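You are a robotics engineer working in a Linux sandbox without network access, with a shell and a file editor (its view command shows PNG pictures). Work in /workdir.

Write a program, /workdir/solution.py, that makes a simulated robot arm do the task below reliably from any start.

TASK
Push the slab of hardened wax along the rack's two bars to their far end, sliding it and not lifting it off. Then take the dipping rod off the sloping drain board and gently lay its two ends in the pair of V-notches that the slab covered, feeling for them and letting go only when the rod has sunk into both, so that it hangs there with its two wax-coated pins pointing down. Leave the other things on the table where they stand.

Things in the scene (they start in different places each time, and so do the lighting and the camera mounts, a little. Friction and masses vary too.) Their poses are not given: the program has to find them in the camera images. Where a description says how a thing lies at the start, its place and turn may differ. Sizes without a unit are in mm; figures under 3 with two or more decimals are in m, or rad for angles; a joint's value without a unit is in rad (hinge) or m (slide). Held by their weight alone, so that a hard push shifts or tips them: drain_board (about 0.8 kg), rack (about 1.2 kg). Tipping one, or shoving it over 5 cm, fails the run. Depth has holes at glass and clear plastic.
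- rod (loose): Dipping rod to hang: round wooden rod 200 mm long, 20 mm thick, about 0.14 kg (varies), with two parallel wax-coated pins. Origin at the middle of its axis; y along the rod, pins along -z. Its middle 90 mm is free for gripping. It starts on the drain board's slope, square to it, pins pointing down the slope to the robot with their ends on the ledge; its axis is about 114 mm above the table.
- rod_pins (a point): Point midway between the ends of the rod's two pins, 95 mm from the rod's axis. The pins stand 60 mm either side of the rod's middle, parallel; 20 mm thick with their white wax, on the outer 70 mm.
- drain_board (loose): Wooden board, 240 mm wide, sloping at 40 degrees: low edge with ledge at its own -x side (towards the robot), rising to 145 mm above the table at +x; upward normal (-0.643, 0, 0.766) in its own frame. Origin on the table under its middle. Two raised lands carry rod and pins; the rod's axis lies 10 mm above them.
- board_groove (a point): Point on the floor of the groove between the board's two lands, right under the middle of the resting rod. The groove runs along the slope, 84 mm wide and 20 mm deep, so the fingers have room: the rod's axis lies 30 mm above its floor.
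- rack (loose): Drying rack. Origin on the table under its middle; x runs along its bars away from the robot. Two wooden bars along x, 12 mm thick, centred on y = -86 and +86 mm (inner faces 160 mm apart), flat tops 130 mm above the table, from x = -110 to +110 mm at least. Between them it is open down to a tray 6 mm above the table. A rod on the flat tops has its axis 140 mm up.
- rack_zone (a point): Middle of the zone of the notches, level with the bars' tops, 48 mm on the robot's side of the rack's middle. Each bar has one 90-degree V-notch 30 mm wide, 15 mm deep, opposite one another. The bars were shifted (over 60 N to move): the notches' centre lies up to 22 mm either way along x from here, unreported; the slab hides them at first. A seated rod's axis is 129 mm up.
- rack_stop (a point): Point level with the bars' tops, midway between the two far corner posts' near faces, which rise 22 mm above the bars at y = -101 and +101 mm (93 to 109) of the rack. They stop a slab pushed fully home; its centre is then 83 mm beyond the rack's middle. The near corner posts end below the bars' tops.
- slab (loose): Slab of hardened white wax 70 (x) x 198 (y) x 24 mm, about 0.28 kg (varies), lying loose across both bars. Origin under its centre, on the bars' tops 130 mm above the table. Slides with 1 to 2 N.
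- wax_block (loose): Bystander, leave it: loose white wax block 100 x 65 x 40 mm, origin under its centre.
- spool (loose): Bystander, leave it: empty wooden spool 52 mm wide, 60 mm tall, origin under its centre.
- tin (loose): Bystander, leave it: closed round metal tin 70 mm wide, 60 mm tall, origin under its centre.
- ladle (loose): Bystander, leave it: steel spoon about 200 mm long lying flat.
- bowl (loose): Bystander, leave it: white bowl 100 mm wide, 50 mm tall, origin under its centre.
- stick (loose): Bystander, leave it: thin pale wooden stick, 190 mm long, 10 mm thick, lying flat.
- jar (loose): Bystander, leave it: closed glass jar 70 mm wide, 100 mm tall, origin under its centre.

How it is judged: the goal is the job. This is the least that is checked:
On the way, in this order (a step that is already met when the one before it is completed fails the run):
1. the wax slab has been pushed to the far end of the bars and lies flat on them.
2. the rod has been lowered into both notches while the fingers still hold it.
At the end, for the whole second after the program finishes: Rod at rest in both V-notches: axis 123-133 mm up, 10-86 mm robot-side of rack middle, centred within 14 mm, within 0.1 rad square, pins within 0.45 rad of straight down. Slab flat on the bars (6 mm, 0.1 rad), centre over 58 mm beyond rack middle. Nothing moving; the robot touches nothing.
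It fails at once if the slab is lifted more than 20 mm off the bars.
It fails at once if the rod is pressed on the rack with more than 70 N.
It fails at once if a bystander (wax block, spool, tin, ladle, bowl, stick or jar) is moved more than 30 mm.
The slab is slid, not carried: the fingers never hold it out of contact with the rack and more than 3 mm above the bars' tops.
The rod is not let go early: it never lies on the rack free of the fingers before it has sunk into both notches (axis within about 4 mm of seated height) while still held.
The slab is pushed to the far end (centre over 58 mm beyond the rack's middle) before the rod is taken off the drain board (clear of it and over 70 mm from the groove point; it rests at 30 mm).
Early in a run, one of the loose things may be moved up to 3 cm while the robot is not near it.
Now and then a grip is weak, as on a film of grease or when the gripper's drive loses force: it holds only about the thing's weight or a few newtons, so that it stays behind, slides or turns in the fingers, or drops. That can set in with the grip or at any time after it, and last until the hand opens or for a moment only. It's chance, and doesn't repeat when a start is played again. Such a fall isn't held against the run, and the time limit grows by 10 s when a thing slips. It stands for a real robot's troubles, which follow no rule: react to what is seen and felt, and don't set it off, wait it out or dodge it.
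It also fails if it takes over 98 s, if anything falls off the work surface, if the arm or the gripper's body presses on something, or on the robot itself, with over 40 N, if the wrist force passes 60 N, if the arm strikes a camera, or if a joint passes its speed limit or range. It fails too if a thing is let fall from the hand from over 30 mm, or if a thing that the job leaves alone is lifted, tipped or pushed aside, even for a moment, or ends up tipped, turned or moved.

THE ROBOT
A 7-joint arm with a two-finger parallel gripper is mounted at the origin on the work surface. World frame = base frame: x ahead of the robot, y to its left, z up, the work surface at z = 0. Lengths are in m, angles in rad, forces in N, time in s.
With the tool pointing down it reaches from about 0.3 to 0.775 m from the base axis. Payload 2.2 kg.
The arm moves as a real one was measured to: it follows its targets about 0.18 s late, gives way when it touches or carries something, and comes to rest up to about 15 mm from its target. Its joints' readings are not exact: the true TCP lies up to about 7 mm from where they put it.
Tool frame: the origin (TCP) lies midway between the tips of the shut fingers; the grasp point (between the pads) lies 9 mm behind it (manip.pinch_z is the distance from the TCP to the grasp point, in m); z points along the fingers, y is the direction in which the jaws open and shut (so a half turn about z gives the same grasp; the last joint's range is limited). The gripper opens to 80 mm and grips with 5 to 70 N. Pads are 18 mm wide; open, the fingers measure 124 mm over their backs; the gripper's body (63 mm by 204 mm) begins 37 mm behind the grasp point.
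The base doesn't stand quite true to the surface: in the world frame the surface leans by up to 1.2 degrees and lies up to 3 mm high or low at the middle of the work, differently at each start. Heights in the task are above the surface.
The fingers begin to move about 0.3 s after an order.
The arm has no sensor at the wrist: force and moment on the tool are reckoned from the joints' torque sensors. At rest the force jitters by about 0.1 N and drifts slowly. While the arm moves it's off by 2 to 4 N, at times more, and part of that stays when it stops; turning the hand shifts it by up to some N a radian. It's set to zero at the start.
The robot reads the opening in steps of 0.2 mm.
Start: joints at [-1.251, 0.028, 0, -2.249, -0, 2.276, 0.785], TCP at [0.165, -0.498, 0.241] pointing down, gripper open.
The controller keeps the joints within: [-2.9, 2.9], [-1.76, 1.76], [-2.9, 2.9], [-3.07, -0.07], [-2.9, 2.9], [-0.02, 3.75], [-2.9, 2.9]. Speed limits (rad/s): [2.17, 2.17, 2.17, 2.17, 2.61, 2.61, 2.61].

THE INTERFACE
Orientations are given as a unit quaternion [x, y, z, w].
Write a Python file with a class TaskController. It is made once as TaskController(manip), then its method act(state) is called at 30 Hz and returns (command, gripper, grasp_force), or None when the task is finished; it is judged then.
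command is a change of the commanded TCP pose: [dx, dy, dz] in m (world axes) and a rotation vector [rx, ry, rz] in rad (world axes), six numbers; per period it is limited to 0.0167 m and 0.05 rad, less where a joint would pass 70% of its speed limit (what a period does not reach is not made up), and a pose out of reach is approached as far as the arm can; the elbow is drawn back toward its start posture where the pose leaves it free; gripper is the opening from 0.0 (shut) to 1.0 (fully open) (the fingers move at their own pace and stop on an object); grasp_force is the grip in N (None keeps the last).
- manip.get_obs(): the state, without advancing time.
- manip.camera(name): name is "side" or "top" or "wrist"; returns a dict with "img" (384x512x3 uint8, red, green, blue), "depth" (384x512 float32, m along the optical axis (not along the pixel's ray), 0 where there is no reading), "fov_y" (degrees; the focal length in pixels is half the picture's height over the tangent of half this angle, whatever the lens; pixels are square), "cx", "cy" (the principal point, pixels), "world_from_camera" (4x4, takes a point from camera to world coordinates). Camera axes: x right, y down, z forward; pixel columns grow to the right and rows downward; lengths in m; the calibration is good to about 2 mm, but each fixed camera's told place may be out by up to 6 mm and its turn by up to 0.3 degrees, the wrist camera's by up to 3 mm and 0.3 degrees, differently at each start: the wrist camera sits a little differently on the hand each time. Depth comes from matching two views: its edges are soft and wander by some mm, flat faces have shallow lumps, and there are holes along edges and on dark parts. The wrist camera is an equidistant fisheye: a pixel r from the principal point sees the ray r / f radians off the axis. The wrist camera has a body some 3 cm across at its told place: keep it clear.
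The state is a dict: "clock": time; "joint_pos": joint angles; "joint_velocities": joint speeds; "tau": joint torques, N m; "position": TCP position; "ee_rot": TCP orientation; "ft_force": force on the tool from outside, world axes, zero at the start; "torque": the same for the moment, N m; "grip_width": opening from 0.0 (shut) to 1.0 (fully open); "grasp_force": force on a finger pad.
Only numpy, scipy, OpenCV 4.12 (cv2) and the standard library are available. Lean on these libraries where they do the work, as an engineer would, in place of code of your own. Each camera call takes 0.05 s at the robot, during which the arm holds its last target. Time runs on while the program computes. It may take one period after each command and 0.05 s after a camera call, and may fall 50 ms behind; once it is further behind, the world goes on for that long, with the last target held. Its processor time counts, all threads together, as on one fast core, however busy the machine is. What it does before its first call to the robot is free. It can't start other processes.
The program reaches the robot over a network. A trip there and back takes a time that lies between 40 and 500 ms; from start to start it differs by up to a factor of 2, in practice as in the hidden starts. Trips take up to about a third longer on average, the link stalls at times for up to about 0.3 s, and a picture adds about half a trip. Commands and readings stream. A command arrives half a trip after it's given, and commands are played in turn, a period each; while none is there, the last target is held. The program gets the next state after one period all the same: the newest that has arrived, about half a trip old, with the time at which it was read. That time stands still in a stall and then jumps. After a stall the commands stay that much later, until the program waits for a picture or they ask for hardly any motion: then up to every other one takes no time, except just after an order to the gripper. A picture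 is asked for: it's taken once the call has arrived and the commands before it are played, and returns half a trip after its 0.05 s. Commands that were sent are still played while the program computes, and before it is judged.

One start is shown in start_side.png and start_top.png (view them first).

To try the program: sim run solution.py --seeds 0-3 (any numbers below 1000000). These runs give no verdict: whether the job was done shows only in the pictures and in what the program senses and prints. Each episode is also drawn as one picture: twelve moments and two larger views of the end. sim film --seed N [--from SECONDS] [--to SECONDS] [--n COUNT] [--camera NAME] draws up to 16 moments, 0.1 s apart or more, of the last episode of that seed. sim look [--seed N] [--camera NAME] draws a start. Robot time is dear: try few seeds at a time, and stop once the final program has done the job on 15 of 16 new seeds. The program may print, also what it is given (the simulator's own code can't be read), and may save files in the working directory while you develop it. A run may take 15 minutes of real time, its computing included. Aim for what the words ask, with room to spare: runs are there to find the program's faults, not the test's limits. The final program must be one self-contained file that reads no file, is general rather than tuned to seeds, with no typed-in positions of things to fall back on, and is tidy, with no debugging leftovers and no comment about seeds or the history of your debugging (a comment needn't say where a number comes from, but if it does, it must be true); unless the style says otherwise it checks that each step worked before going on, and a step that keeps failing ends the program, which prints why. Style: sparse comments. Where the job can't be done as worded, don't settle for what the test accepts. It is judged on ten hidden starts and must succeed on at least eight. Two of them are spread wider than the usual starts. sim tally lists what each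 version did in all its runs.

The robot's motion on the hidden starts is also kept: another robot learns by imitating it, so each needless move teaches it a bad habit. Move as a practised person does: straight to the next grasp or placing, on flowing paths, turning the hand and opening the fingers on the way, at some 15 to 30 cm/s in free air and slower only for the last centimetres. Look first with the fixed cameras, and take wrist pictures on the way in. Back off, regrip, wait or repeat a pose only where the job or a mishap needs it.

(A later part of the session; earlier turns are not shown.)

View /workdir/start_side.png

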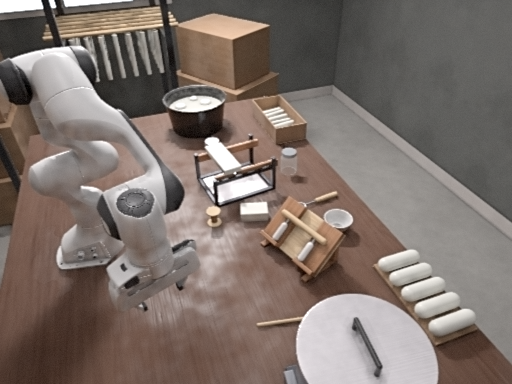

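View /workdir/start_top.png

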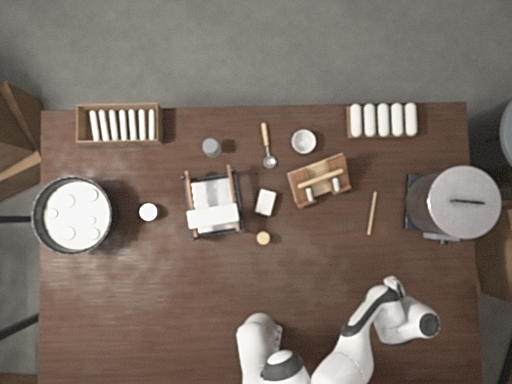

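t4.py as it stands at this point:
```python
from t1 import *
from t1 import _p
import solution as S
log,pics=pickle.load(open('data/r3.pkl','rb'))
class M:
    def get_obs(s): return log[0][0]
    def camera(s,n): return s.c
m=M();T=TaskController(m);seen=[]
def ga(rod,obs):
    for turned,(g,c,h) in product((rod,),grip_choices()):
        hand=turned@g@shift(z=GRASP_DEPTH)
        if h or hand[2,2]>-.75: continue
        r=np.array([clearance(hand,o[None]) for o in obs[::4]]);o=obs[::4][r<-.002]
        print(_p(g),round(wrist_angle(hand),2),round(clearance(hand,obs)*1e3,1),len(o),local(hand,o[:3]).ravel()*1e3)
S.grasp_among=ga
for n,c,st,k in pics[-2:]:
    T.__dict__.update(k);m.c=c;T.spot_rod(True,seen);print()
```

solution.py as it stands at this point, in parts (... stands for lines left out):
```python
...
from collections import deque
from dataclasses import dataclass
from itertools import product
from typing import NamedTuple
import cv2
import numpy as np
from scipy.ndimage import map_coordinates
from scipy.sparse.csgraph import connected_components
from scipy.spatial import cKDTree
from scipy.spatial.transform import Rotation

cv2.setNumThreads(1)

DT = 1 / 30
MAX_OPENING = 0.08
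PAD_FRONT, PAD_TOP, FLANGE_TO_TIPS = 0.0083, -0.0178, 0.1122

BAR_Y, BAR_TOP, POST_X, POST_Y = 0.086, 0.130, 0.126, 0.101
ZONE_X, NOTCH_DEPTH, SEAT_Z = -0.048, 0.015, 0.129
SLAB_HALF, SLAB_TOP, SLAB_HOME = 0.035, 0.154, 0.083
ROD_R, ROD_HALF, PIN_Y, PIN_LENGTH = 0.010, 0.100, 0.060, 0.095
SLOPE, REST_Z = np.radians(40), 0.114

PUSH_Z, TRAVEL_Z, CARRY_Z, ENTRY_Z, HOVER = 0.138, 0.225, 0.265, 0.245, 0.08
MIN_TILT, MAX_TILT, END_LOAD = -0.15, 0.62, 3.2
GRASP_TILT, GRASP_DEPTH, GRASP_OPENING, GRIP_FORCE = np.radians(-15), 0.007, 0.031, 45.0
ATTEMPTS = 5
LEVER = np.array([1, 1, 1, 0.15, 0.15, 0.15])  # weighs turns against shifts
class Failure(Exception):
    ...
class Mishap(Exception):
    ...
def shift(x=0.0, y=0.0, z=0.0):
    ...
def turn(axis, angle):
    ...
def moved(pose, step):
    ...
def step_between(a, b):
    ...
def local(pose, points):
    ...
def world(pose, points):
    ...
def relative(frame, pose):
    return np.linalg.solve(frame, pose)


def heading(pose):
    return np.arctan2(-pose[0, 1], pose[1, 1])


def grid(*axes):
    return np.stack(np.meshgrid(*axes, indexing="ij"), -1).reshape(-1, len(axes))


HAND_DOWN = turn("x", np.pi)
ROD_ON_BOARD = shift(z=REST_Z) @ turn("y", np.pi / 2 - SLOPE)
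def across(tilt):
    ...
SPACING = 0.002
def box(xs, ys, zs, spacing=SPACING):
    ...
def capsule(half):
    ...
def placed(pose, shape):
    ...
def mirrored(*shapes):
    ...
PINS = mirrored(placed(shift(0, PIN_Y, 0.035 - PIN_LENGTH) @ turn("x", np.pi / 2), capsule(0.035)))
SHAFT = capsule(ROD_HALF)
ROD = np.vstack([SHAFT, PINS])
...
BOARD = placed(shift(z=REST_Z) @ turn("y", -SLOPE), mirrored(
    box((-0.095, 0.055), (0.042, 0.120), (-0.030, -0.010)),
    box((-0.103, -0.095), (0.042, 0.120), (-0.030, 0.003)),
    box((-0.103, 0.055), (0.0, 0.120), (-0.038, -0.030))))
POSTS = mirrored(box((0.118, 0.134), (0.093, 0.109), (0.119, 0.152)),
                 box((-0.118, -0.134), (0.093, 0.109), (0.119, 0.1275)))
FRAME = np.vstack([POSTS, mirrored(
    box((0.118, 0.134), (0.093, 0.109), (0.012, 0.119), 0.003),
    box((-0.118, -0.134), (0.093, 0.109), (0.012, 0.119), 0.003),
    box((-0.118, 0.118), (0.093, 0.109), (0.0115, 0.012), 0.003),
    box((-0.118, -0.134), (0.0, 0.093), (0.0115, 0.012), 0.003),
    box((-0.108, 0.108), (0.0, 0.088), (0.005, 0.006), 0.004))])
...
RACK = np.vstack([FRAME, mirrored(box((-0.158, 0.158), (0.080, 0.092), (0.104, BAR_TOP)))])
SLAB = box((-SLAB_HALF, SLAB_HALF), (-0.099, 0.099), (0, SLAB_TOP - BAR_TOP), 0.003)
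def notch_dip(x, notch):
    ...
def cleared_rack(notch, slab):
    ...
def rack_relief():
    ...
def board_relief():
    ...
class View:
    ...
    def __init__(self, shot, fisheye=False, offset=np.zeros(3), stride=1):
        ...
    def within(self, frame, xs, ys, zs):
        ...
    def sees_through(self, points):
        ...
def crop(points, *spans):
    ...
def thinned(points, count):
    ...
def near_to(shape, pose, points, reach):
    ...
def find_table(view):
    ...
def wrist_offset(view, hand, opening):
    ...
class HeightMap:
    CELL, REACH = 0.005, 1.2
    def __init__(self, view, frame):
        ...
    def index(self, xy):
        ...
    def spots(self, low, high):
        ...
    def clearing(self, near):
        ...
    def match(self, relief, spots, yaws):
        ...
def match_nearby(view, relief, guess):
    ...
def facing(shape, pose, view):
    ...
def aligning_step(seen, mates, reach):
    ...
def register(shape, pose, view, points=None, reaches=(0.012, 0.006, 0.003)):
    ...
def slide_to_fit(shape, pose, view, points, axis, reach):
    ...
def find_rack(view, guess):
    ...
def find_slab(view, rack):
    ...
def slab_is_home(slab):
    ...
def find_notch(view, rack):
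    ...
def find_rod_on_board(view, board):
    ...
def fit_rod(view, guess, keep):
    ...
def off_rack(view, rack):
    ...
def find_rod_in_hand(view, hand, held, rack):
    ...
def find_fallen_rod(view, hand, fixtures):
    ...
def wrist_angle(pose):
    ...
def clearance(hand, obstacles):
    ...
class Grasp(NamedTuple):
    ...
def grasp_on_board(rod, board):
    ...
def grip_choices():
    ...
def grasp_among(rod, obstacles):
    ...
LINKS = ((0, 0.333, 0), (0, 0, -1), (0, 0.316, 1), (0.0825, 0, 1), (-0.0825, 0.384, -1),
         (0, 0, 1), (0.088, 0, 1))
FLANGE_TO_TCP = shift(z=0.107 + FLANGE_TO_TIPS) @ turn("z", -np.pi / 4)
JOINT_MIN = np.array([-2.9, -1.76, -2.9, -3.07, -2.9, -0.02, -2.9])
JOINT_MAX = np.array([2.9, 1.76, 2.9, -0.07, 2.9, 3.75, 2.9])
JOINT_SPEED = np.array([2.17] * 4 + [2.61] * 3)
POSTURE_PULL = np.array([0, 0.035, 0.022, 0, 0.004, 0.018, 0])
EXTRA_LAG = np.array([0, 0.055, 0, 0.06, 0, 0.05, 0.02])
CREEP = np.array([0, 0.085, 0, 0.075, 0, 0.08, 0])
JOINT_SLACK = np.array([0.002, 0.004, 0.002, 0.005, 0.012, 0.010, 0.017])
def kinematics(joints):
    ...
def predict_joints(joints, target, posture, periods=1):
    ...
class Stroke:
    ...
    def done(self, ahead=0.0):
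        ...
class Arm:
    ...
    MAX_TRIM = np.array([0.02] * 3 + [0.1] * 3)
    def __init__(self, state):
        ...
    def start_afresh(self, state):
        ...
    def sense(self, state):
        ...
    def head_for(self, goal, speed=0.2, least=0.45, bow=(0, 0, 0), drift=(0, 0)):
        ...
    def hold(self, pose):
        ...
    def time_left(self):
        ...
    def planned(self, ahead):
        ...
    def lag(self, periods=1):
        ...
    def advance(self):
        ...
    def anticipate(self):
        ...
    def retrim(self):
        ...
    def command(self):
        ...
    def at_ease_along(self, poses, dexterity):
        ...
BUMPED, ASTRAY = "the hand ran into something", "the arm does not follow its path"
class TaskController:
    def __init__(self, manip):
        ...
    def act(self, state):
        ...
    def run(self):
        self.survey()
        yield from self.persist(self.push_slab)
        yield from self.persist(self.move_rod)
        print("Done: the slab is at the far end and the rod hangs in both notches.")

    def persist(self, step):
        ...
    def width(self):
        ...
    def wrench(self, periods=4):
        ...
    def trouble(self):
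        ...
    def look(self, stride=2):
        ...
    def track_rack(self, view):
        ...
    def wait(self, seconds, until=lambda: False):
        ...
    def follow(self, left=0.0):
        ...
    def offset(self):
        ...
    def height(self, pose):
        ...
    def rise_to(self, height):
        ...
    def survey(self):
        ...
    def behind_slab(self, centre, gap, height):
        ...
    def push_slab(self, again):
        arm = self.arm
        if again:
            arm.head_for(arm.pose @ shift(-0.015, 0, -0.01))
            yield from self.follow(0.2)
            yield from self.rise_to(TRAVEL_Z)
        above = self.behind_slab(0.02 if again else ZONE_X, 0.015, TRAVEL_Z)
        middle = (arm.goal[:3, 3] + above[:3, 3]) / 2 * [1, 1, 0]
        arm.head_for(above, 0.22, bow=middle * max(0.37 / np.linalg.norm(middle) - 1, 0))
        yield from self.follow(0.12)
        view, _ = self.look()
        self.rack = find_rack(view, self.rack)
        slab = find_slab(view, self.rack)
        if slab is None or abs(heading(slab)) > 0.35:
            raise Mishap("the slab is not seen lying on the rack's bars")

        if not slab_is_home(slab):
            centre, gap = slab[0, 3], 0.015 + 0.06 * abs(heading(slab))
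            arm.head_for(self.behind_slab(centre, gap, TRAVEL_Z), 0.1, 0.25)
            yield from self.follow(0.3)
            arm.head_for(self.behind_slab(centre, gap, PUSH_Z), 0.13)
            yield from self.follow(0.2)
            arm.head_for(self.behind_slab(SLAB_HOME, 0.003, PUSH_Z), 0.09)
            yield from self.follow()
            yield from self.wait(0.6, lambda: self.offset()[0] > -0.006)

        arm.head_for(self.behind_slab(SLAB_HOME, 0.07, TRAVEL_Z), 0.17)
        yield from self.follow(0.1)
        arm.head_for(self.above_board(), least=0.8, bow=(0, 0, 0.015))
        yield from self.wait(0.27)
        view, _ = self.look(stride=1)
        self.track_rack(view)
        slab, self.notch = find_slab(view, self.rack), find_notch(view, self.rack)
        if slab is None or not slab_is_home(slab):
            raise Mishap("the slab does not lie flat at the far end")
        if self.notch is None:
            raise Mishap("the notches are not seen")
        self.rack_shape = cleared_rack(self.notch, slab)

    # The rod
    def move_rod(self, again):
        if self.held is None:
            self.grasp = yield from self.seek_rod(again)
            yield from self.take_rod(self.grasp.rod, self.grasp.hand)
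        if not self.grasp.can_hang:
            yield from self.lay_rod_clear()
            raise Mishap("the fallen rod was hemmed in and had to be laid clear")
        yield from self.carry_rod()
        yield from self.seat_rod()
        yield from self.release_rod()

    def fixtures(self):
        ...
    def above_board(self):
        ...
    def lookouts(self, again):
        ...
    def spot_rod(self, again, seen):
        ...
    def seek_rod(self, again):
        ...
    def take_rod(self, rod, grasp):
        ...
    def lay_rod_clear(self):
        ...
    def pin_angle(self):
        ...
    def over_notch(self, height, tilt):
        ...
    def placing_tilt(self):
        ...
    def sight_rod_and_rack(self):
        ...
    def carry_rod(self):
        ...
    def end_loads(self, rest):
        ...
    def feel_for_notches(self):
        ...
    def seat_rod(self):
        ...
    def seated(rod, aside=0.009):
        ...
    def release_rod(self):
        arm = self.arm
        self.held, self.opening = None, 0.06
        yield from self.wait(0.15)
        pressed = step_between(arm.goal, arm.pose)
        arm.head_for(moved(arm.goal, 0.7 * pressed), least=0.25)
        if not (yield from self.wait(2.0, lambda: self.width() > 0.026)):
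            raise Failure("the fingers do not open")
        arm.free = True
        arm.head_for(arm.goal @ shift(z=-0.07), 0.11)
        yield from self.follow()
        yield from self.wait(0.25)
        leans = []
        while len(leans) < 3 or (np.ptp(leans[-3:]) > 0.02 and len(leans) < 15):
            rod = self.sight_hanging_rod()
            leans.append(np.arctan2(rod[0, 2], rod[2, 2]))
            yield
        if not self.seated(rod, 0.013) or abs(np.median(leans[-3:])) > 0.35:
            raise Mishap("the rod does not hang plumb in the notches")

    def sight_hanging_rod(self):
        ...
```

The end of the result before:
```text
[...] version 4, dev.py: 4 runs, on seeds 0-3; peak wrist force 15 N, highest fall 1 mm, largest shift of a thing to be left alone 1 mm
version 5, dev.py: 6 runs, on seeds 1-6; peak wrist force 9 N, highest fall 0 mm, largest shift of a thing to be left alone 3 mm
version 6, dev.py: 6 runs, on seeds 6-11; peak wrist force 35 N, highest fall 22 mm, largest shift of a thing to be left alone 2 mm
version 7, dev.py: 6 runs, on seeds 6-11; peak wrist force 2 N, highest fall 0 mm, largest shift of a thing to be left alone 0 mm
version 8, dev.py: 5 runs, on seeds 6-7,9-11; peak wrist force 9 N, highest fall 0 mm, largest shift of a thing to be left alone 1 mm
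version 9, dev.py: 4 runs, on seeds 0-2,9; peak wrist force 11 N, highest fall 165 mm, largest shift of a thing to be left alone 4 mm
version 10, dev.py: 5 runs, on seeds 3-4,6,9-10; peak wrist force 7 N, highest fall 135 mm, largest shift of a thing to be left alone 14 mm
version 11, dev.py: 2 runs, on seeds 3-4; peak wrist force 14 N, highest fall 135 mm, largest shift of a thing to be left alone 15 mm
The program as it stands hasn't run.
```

```bash
cd /workdir && cat ed.py && python3 - <<'E'
from ed import ed
ed(("BAR_Y, BAR_TOP, POST_X, POST_Y = 0.086, 0.130, 0.126, 0.101","BAR_Y, BAR_TOP = 0.086, 0.130"),
("""        yield from self.persist(self.push_slab)
        yield from self.persist(self.move_rod)
        print("Done: the slab is at the far end and the rod hangs in both notches.")
""","""        slab = yield from self.persist(self.push_slab)
        rod = yield from self.persist(self.move_rod)
        print(f"Done: the slab lies {1e3 * slab[0, 3]:.0f} mm beyond the rack's middle; the rod "
              f"hangs {1e3 * rod[2, 3]:.1f} mm up, {1e3 * abs(rod[1, 3]):.0f} mm off centre, "
              f"its pins {abs(pin_lean(rod)):.2f} rad from plumb.")
"""),
("""        self.rack_shape = cleared_rack(self.notch, slab)
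""","""        self.rack_shape = cleared_rack(self.notch, slab)
        return slab
"""),
("        yield from self.release_rod()\n","        return (yield from self.release_rod())\n"),
("leans.append(np.arctan2(rod[0, 2], rod[2, 2]))","leans.append(pin_lean(rod))"),
("""            raise Mishap("the rod does not hang plumb in the notches")
""","""            raise Mishap("the rod does not hang plumb in the notches")
        return rod
"""),
("""def grid(*axes):""","""def pin_lean(rod):
    return np.arctan2(rod[0, 2], rod[2, 2])


def grid(*axes):"""))
E
python3 -c "import solution"; awk 'length>100' solution.py; sim run solution.py --seeds 100-103
```

```text
def ed(*pairs,f='solution.py'):
    s=open(f).read()
    for a,b in pairs:
        assert s.count(a)>=1,a
        s=s.replace(a,b)
    open(f,'w').write(s)
seed 100: ran (16.11 s)
  peaks (forces smoothed over 0.04 s; joint_speed as a share of its limit): {'wrist_N': 7.91, 'joint_speed': 0.4}
  printed:
    Done: the slab lies 79 mm beyond the rack's middle; the rod hangs 129.1 mm up, 0 mm off centre, its pins 0.01 rad from plumb.
seed 101: ran (22.07 s)
  peaks (forces smoothed over 0.04 s; joint_speed as a share of its limit): {'wrist_N': 9.05, 'joint_speed': 0.45}
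  printed:
    Done: the slab lies 83 mm beyond the rack's middle; the rod hangs 128.9 mm up, 4 mm off centre, its pins 0.10 rad from plumb.
seed 102: ran (18.87 s)
  peaks (forces smoothed over 0.04 s; joint_speed as a share of its limit): {'wrist_N': 5.59, 'joint_speed': 0.36}
  printed:
    Done: the slab lies 82 mm beyond the rack's middle; the rod hangs 129.0 mm up, 0 mm off centre, its pins 0.11 rad from plumb.
seed 103: ran (21.8 s)
  peaks (forces smoothed over 0.04 s; joint_speed as a share of its limit): {'wrist_N': 4.69, 'joint_speed': 0.47}
  printed:
    Done: the slab lies 82 mm beyond the rack's middle; the rod hangs 128.9 mm up, 2 mm off centre, its pins 0.01 rad from plumb.
seed 100 drawn, picture: /workdir/pics/film_58_100.png
seed 101 drawn, picture: /workdir/pics/film_58_101.png
seed 102 drawn, picture: /workdir/pics/film_58_102.png
seed 103 drawn, picture: /workdir/pics/film_58_103.png
4 run
```

View /workdir/pics/film_58_100.png

View /workdir/pics/film_58_101.png

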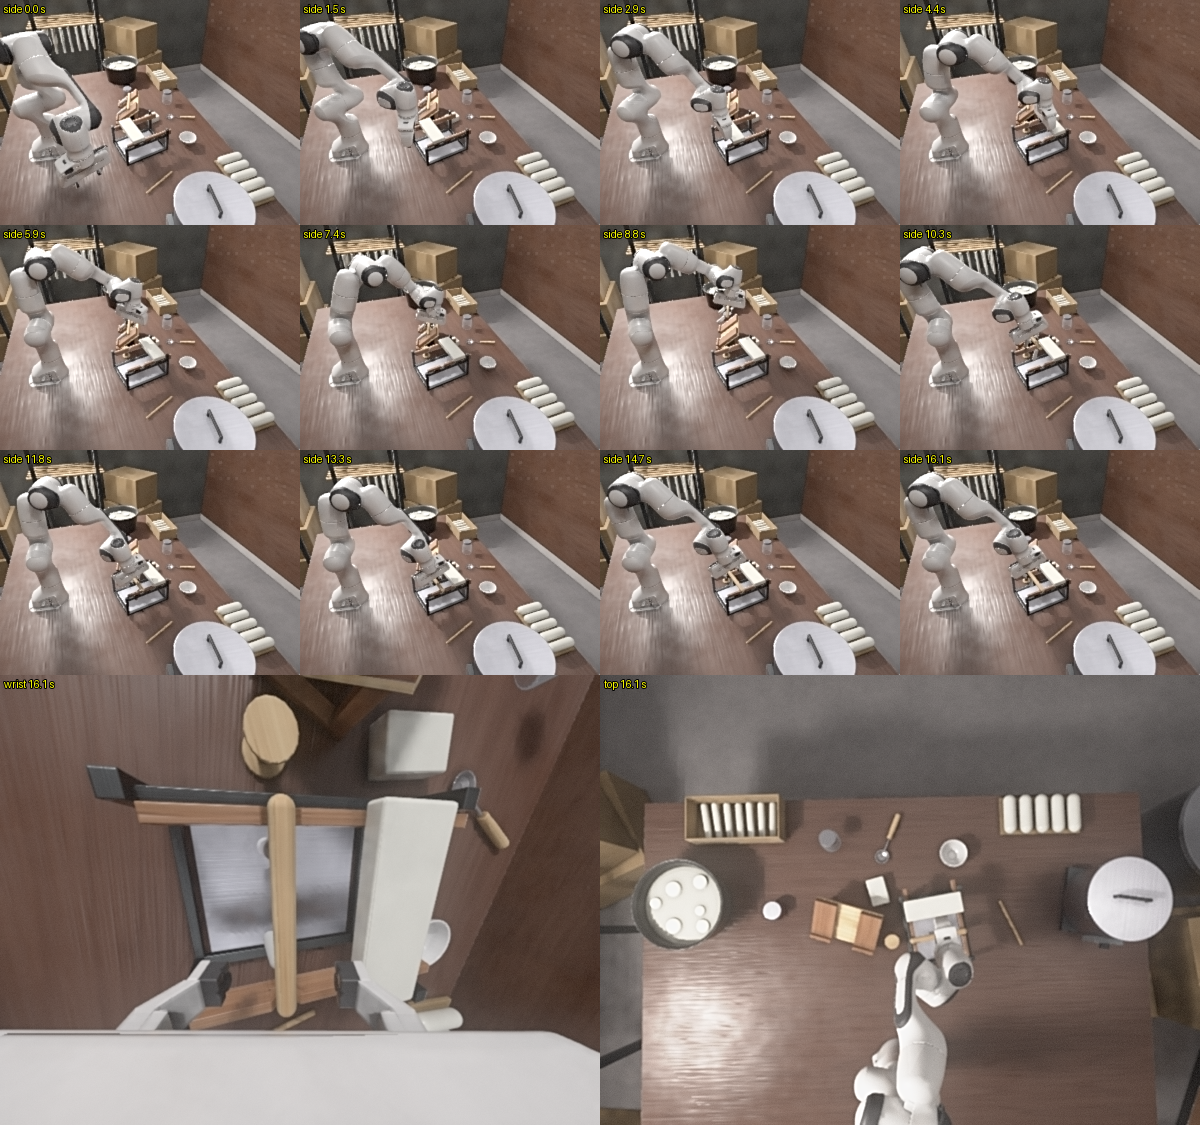

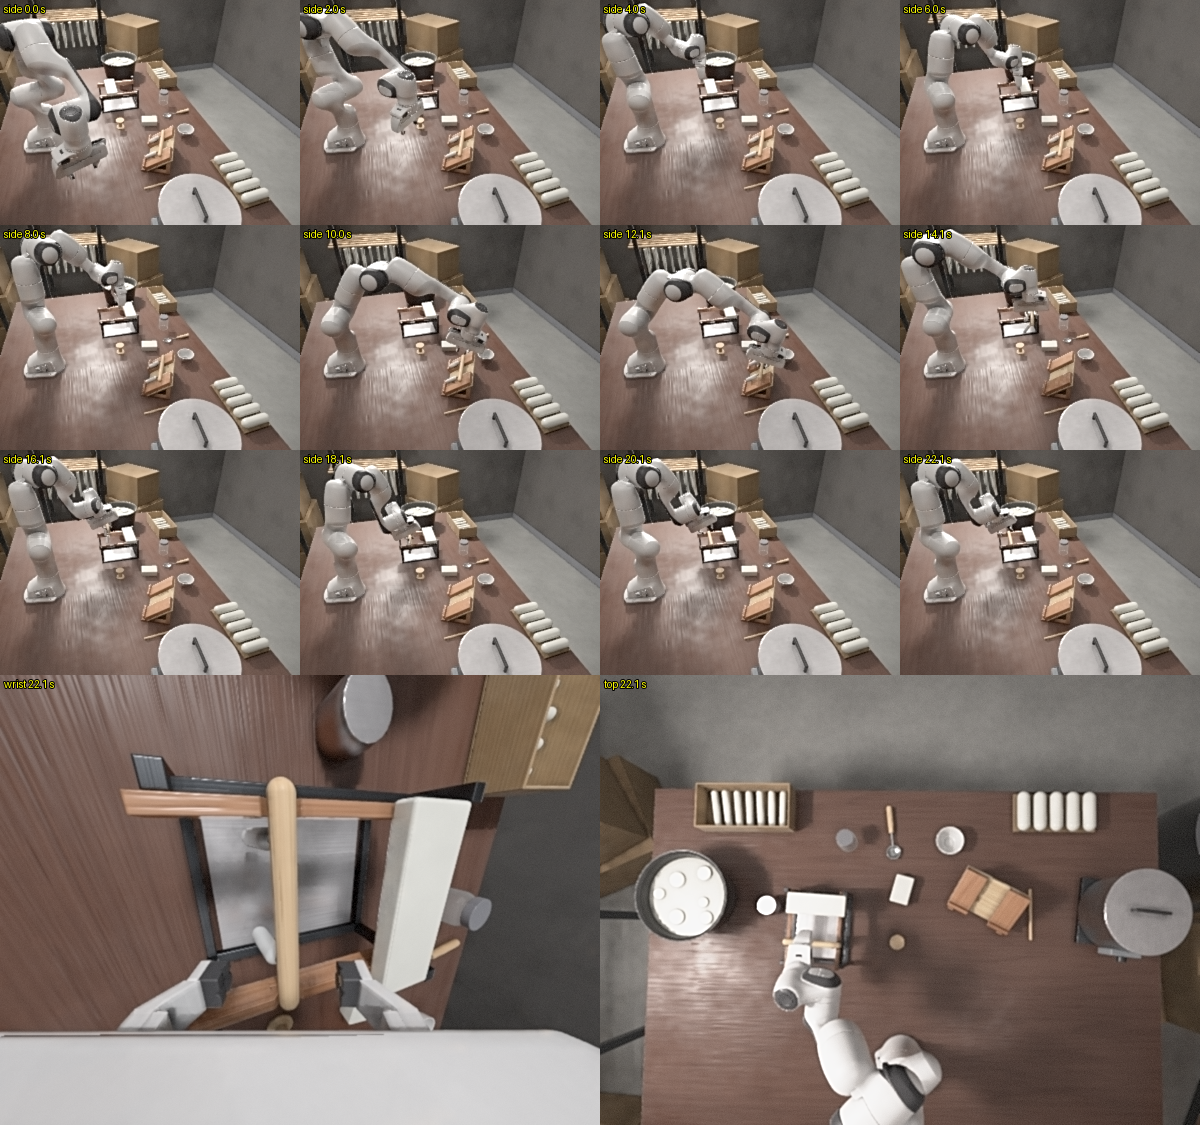

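```bash
cd /workdir && sim run solution.py --seeds 104-109 | sed 's/(forces smoothed.*limit)//'
```

```text
seed 104: ran (18.76 s)
  peaks : {'wrist_N': 6.95, 'joint_speed': 0.44}
  printed:
    Done: the slab lies 81 mm beyond the rack's middle; the rod hangs 128.9 mm up, 0 mm off centre, its pins 0.02 rad from plumb.
seed 105: ran (19.12 s)
  peaks : {'wrist_N': 6.75, 'joint_speed': 0.37}
  printed:
    Done: the slab lies 82 mm beyond the rack's middle; the rod hangs 128.8 mm up, 0 mm off centre, its pins 0.04 rad from plumb.
seed 106: ran (22.46 s)
  peaks : {'wrist_N': 8.72, 'joint_speed': 0.47}
  printed:
    Done: the slab lies 83 mm beyond the rack's middle; the rod hangs 128.9 mm up, 2 mm off centre, its pins 0.04 rad from plumb.
seed 107: ran (19.48 s)
  peaks : {'wrist_N': 8.94, 'joint_speed': 0.47}
  printed:
    Done: the slab lies 82 mm beyond the rack's middle; the rod hangs 129.2 mm up, 3 mm off centre, its pins 0.03 rad from plumb.
seed 108: ran (19.11 s)
  peaks : {'wrist_N': 7.44, 'joint_speed': 0.41}
  printed:
    Done: the slab lies 80 mm beyond the rack's middle; the rod hangs 128.6 mm up, 1 mm off centre, its pins 0.01 rad from plumb.
seed 109: ran (23.99 s)
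  peaks : {'wrist_N': 6.44, 'joint_speed': 0.48}
  printed:
    At 11.6 s: the rod slipped out of the fingers.
    Done: the slab lies 83 mm beyond the rack's middle; the rod hangs 129.0 mm up, 1 mm off centre, its pins 0.01 rad from plumb.
seed 104 drawn, picture: /workdir/pics/film_64_104.png
seed 105 drawn, picture: /workdir/pics/film_64_105.png
seed 106 drawn, picture: /workdir/pics/film_64_106.png
seed 107 drawn, picture: /workdir/pics/film_64_107.png
seed 108 drawn, picture: /workdir/pics/film_64_108.png
seed 109 drawn, picture: /workdir/pics/film_64_109.png
6 run
```

View /workdir/pics/film_64_109.png

```bash
cd /workdir && sim run solution.py --seeds 110-115 | sed 's/(forces smoothed.*limit)//'
```

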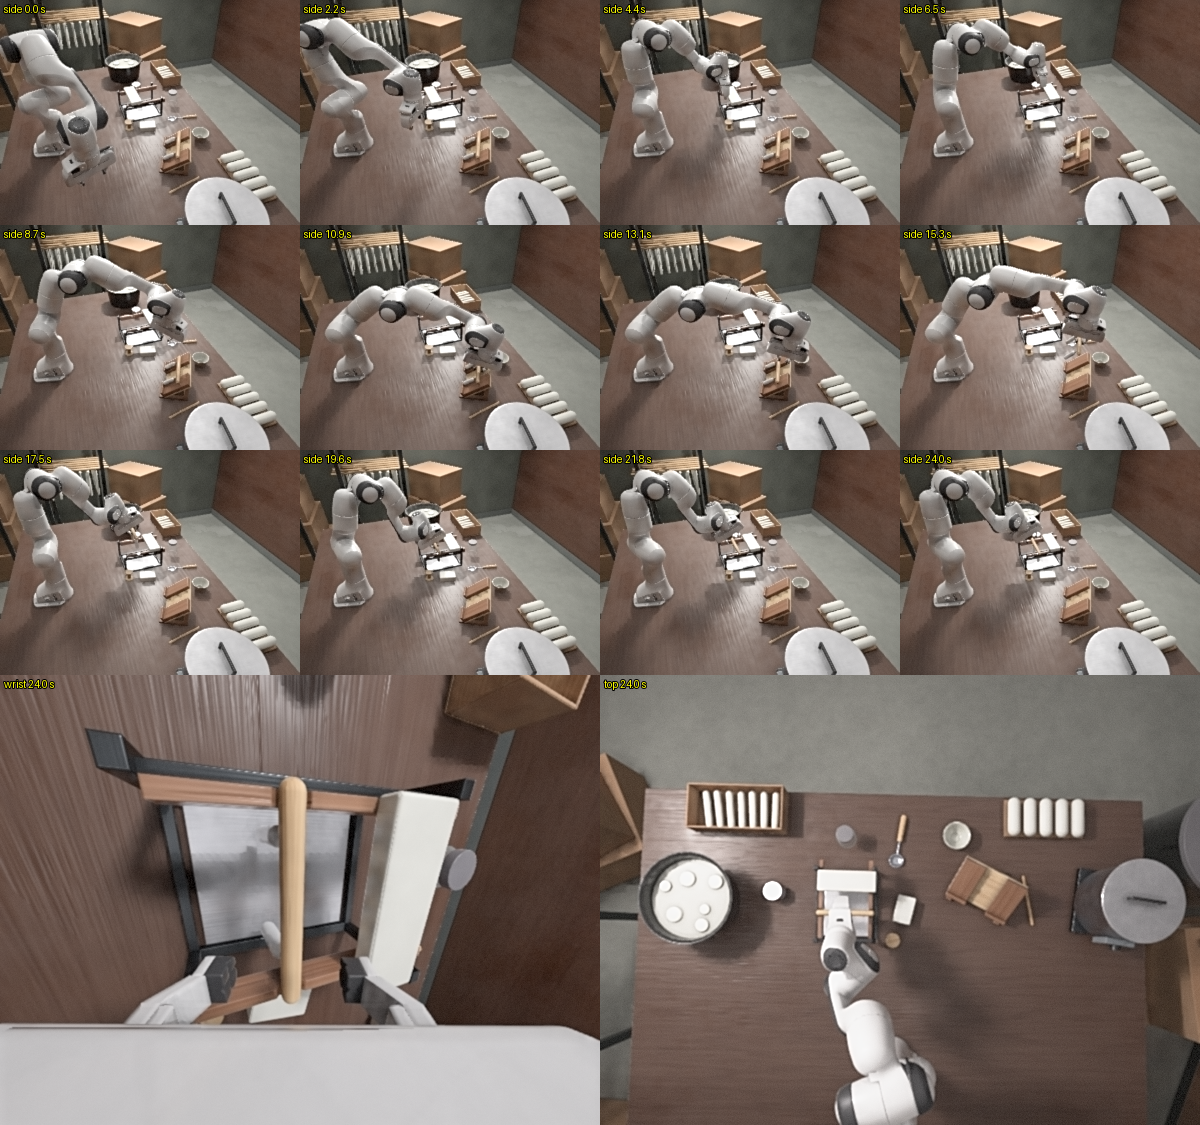

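```text
seed 110: ran (21.56 s)
  peaks : {'wrist_N': 3.78, 'joint_speed': 0.47}
  printed:
    Done: the slab lies 82 mm beyond the rack's middle; the rod hangs 129.2 mm up, 1 mm off centre, its pins 0.04 rad from plumb.
seed 111: ran (17.25 s)
  peaks : {'wrist_N': 3.69, 'joint_speed': 0.48}
  printed:
    Done: the slab lies 79 mm beyond the rack's middle; the rod hangs 128.9 mm up, 0 mm off centre, its pins 0.12 rad from plumb.
seed 112: ran (18.32 s)
  peaks : {'wrist_N': 4.62, 'joint_speed': 0.41}
  printed:
    Done: the slab lies 81 mm beyond the rack's middle; the rod hangs 129.1 mm up, 1 mm off centre, its pins 0.13 rad from plumb.
seed 113: ran (17.4 s)
  peaks : {'wrist_N': 4.57, 'joint_speed': 0.38}
  printed:
    Done: the slab lies 85 mm beyond the rack's middle; the rod hangs 129.5 mm up, 0 mm off centre, its pins 0.01 rad from plumb.
seed 114: ran (19.06 s)
  peaks : {'wrist_N': 4.87, 'joint_speed': 0.47}
  printed:
    Done: the slab lies 82 mm beyond the rack's middle; the rod hangs 129.0 mm up, 0 mm off centre, its pins 0.10 rad from plumb.
seed 115: ran (20.2 s)
  peaks : {'wrist_N': 3.35, 'joint_speed': 0.47}
  printed:
    Done: the slab lies 84 mm beyond the rack's middle; the rod hangs 129.3 mm up, 1 mm off centre, its pins 0.12 rad from plumb.
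seed 110 drawn, picture: /workdir/pics/film_70_110.png
seed 111 drawn, picture: /workdir/pics/film_70_111.png
seed 112 drawn, picture: /workdir/pics/film_70_112.png
seed 113 drawn, picture: /workdir/pics/film_70_113.png
seed 114 drawn, picture: /workdir/pics/film_70_114.png
seed 115 drawn, picture: /workdir/pics/film_70_115.png
6 run
```

```bash
cd /workdir && python3 - <<'E'
import cv2,glob,numpy as np
t=[]
for s in range(100,116):
    im=cv2.imread(glob.glob(f'pics/film_*_{s}.png')[0])[675:1050,50:550]
    im=cv2.resize(im,(400,300));cv2.putText(im,str(s),(330,290),0,0.8,(0,0,255),2);t.append(im)
cv2.imwrite('a.png',np.vstack([np.hstack(t[i:i+4]) for i in range(0,16,4)]))
E
sim tally | tail -3; grep -n -i -e seed -e 'open(' -e pickle solution.py; python3 -m pyflakes solution.py 2>&1 | head
```

View /workdir/a.png

```text
version 10, dev.py: 5 runs, on seeds 3-4,6,9-10; peak wrist force 7 N, highest fall 135 mm, largest shift of a thing to be left alone 14 mm
version 11, dev.py: 2 runs, on seeds 3-4; peak wrist force 14 N, highest fall 135 mm, largest shift of a thing to be left alone 15 mm
version 12, solution.py as it stands: 16 runs, on seeds 100-115; peak wrist force 9 N, highest fall 0 mm, largest shift of a thing to be left alone 2 mm
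```

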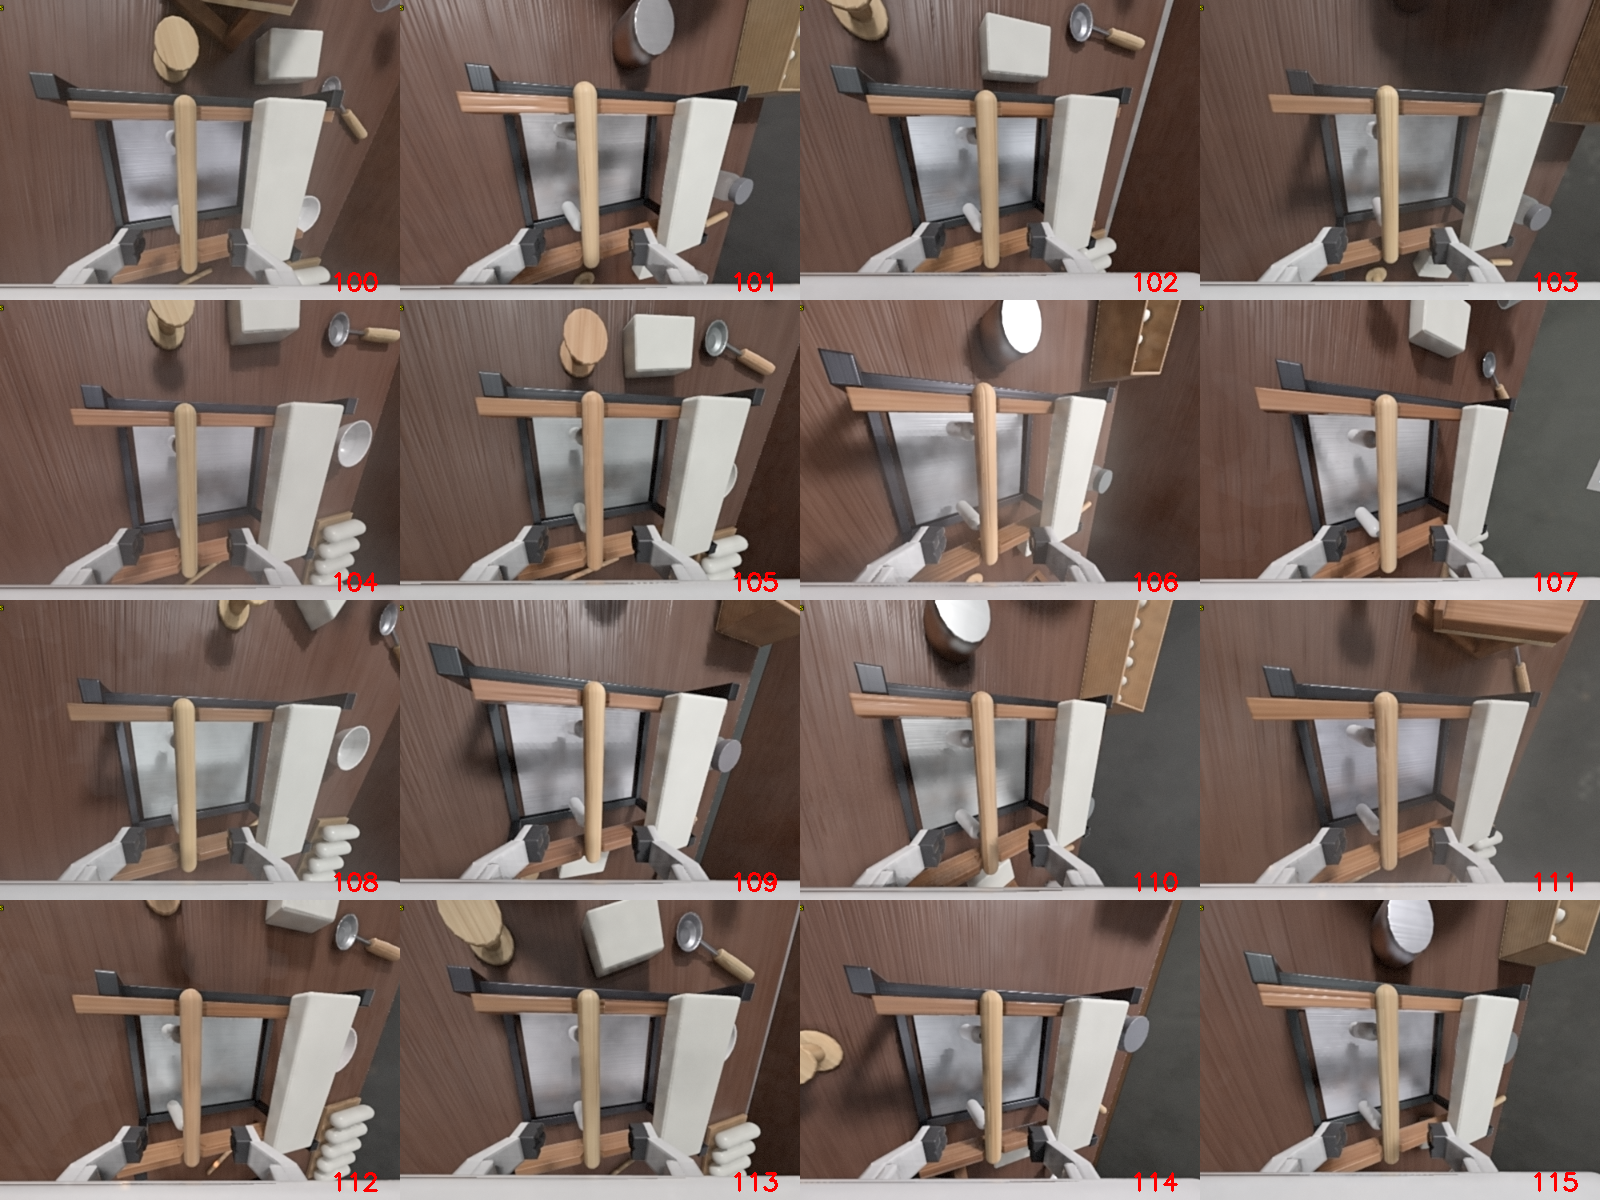

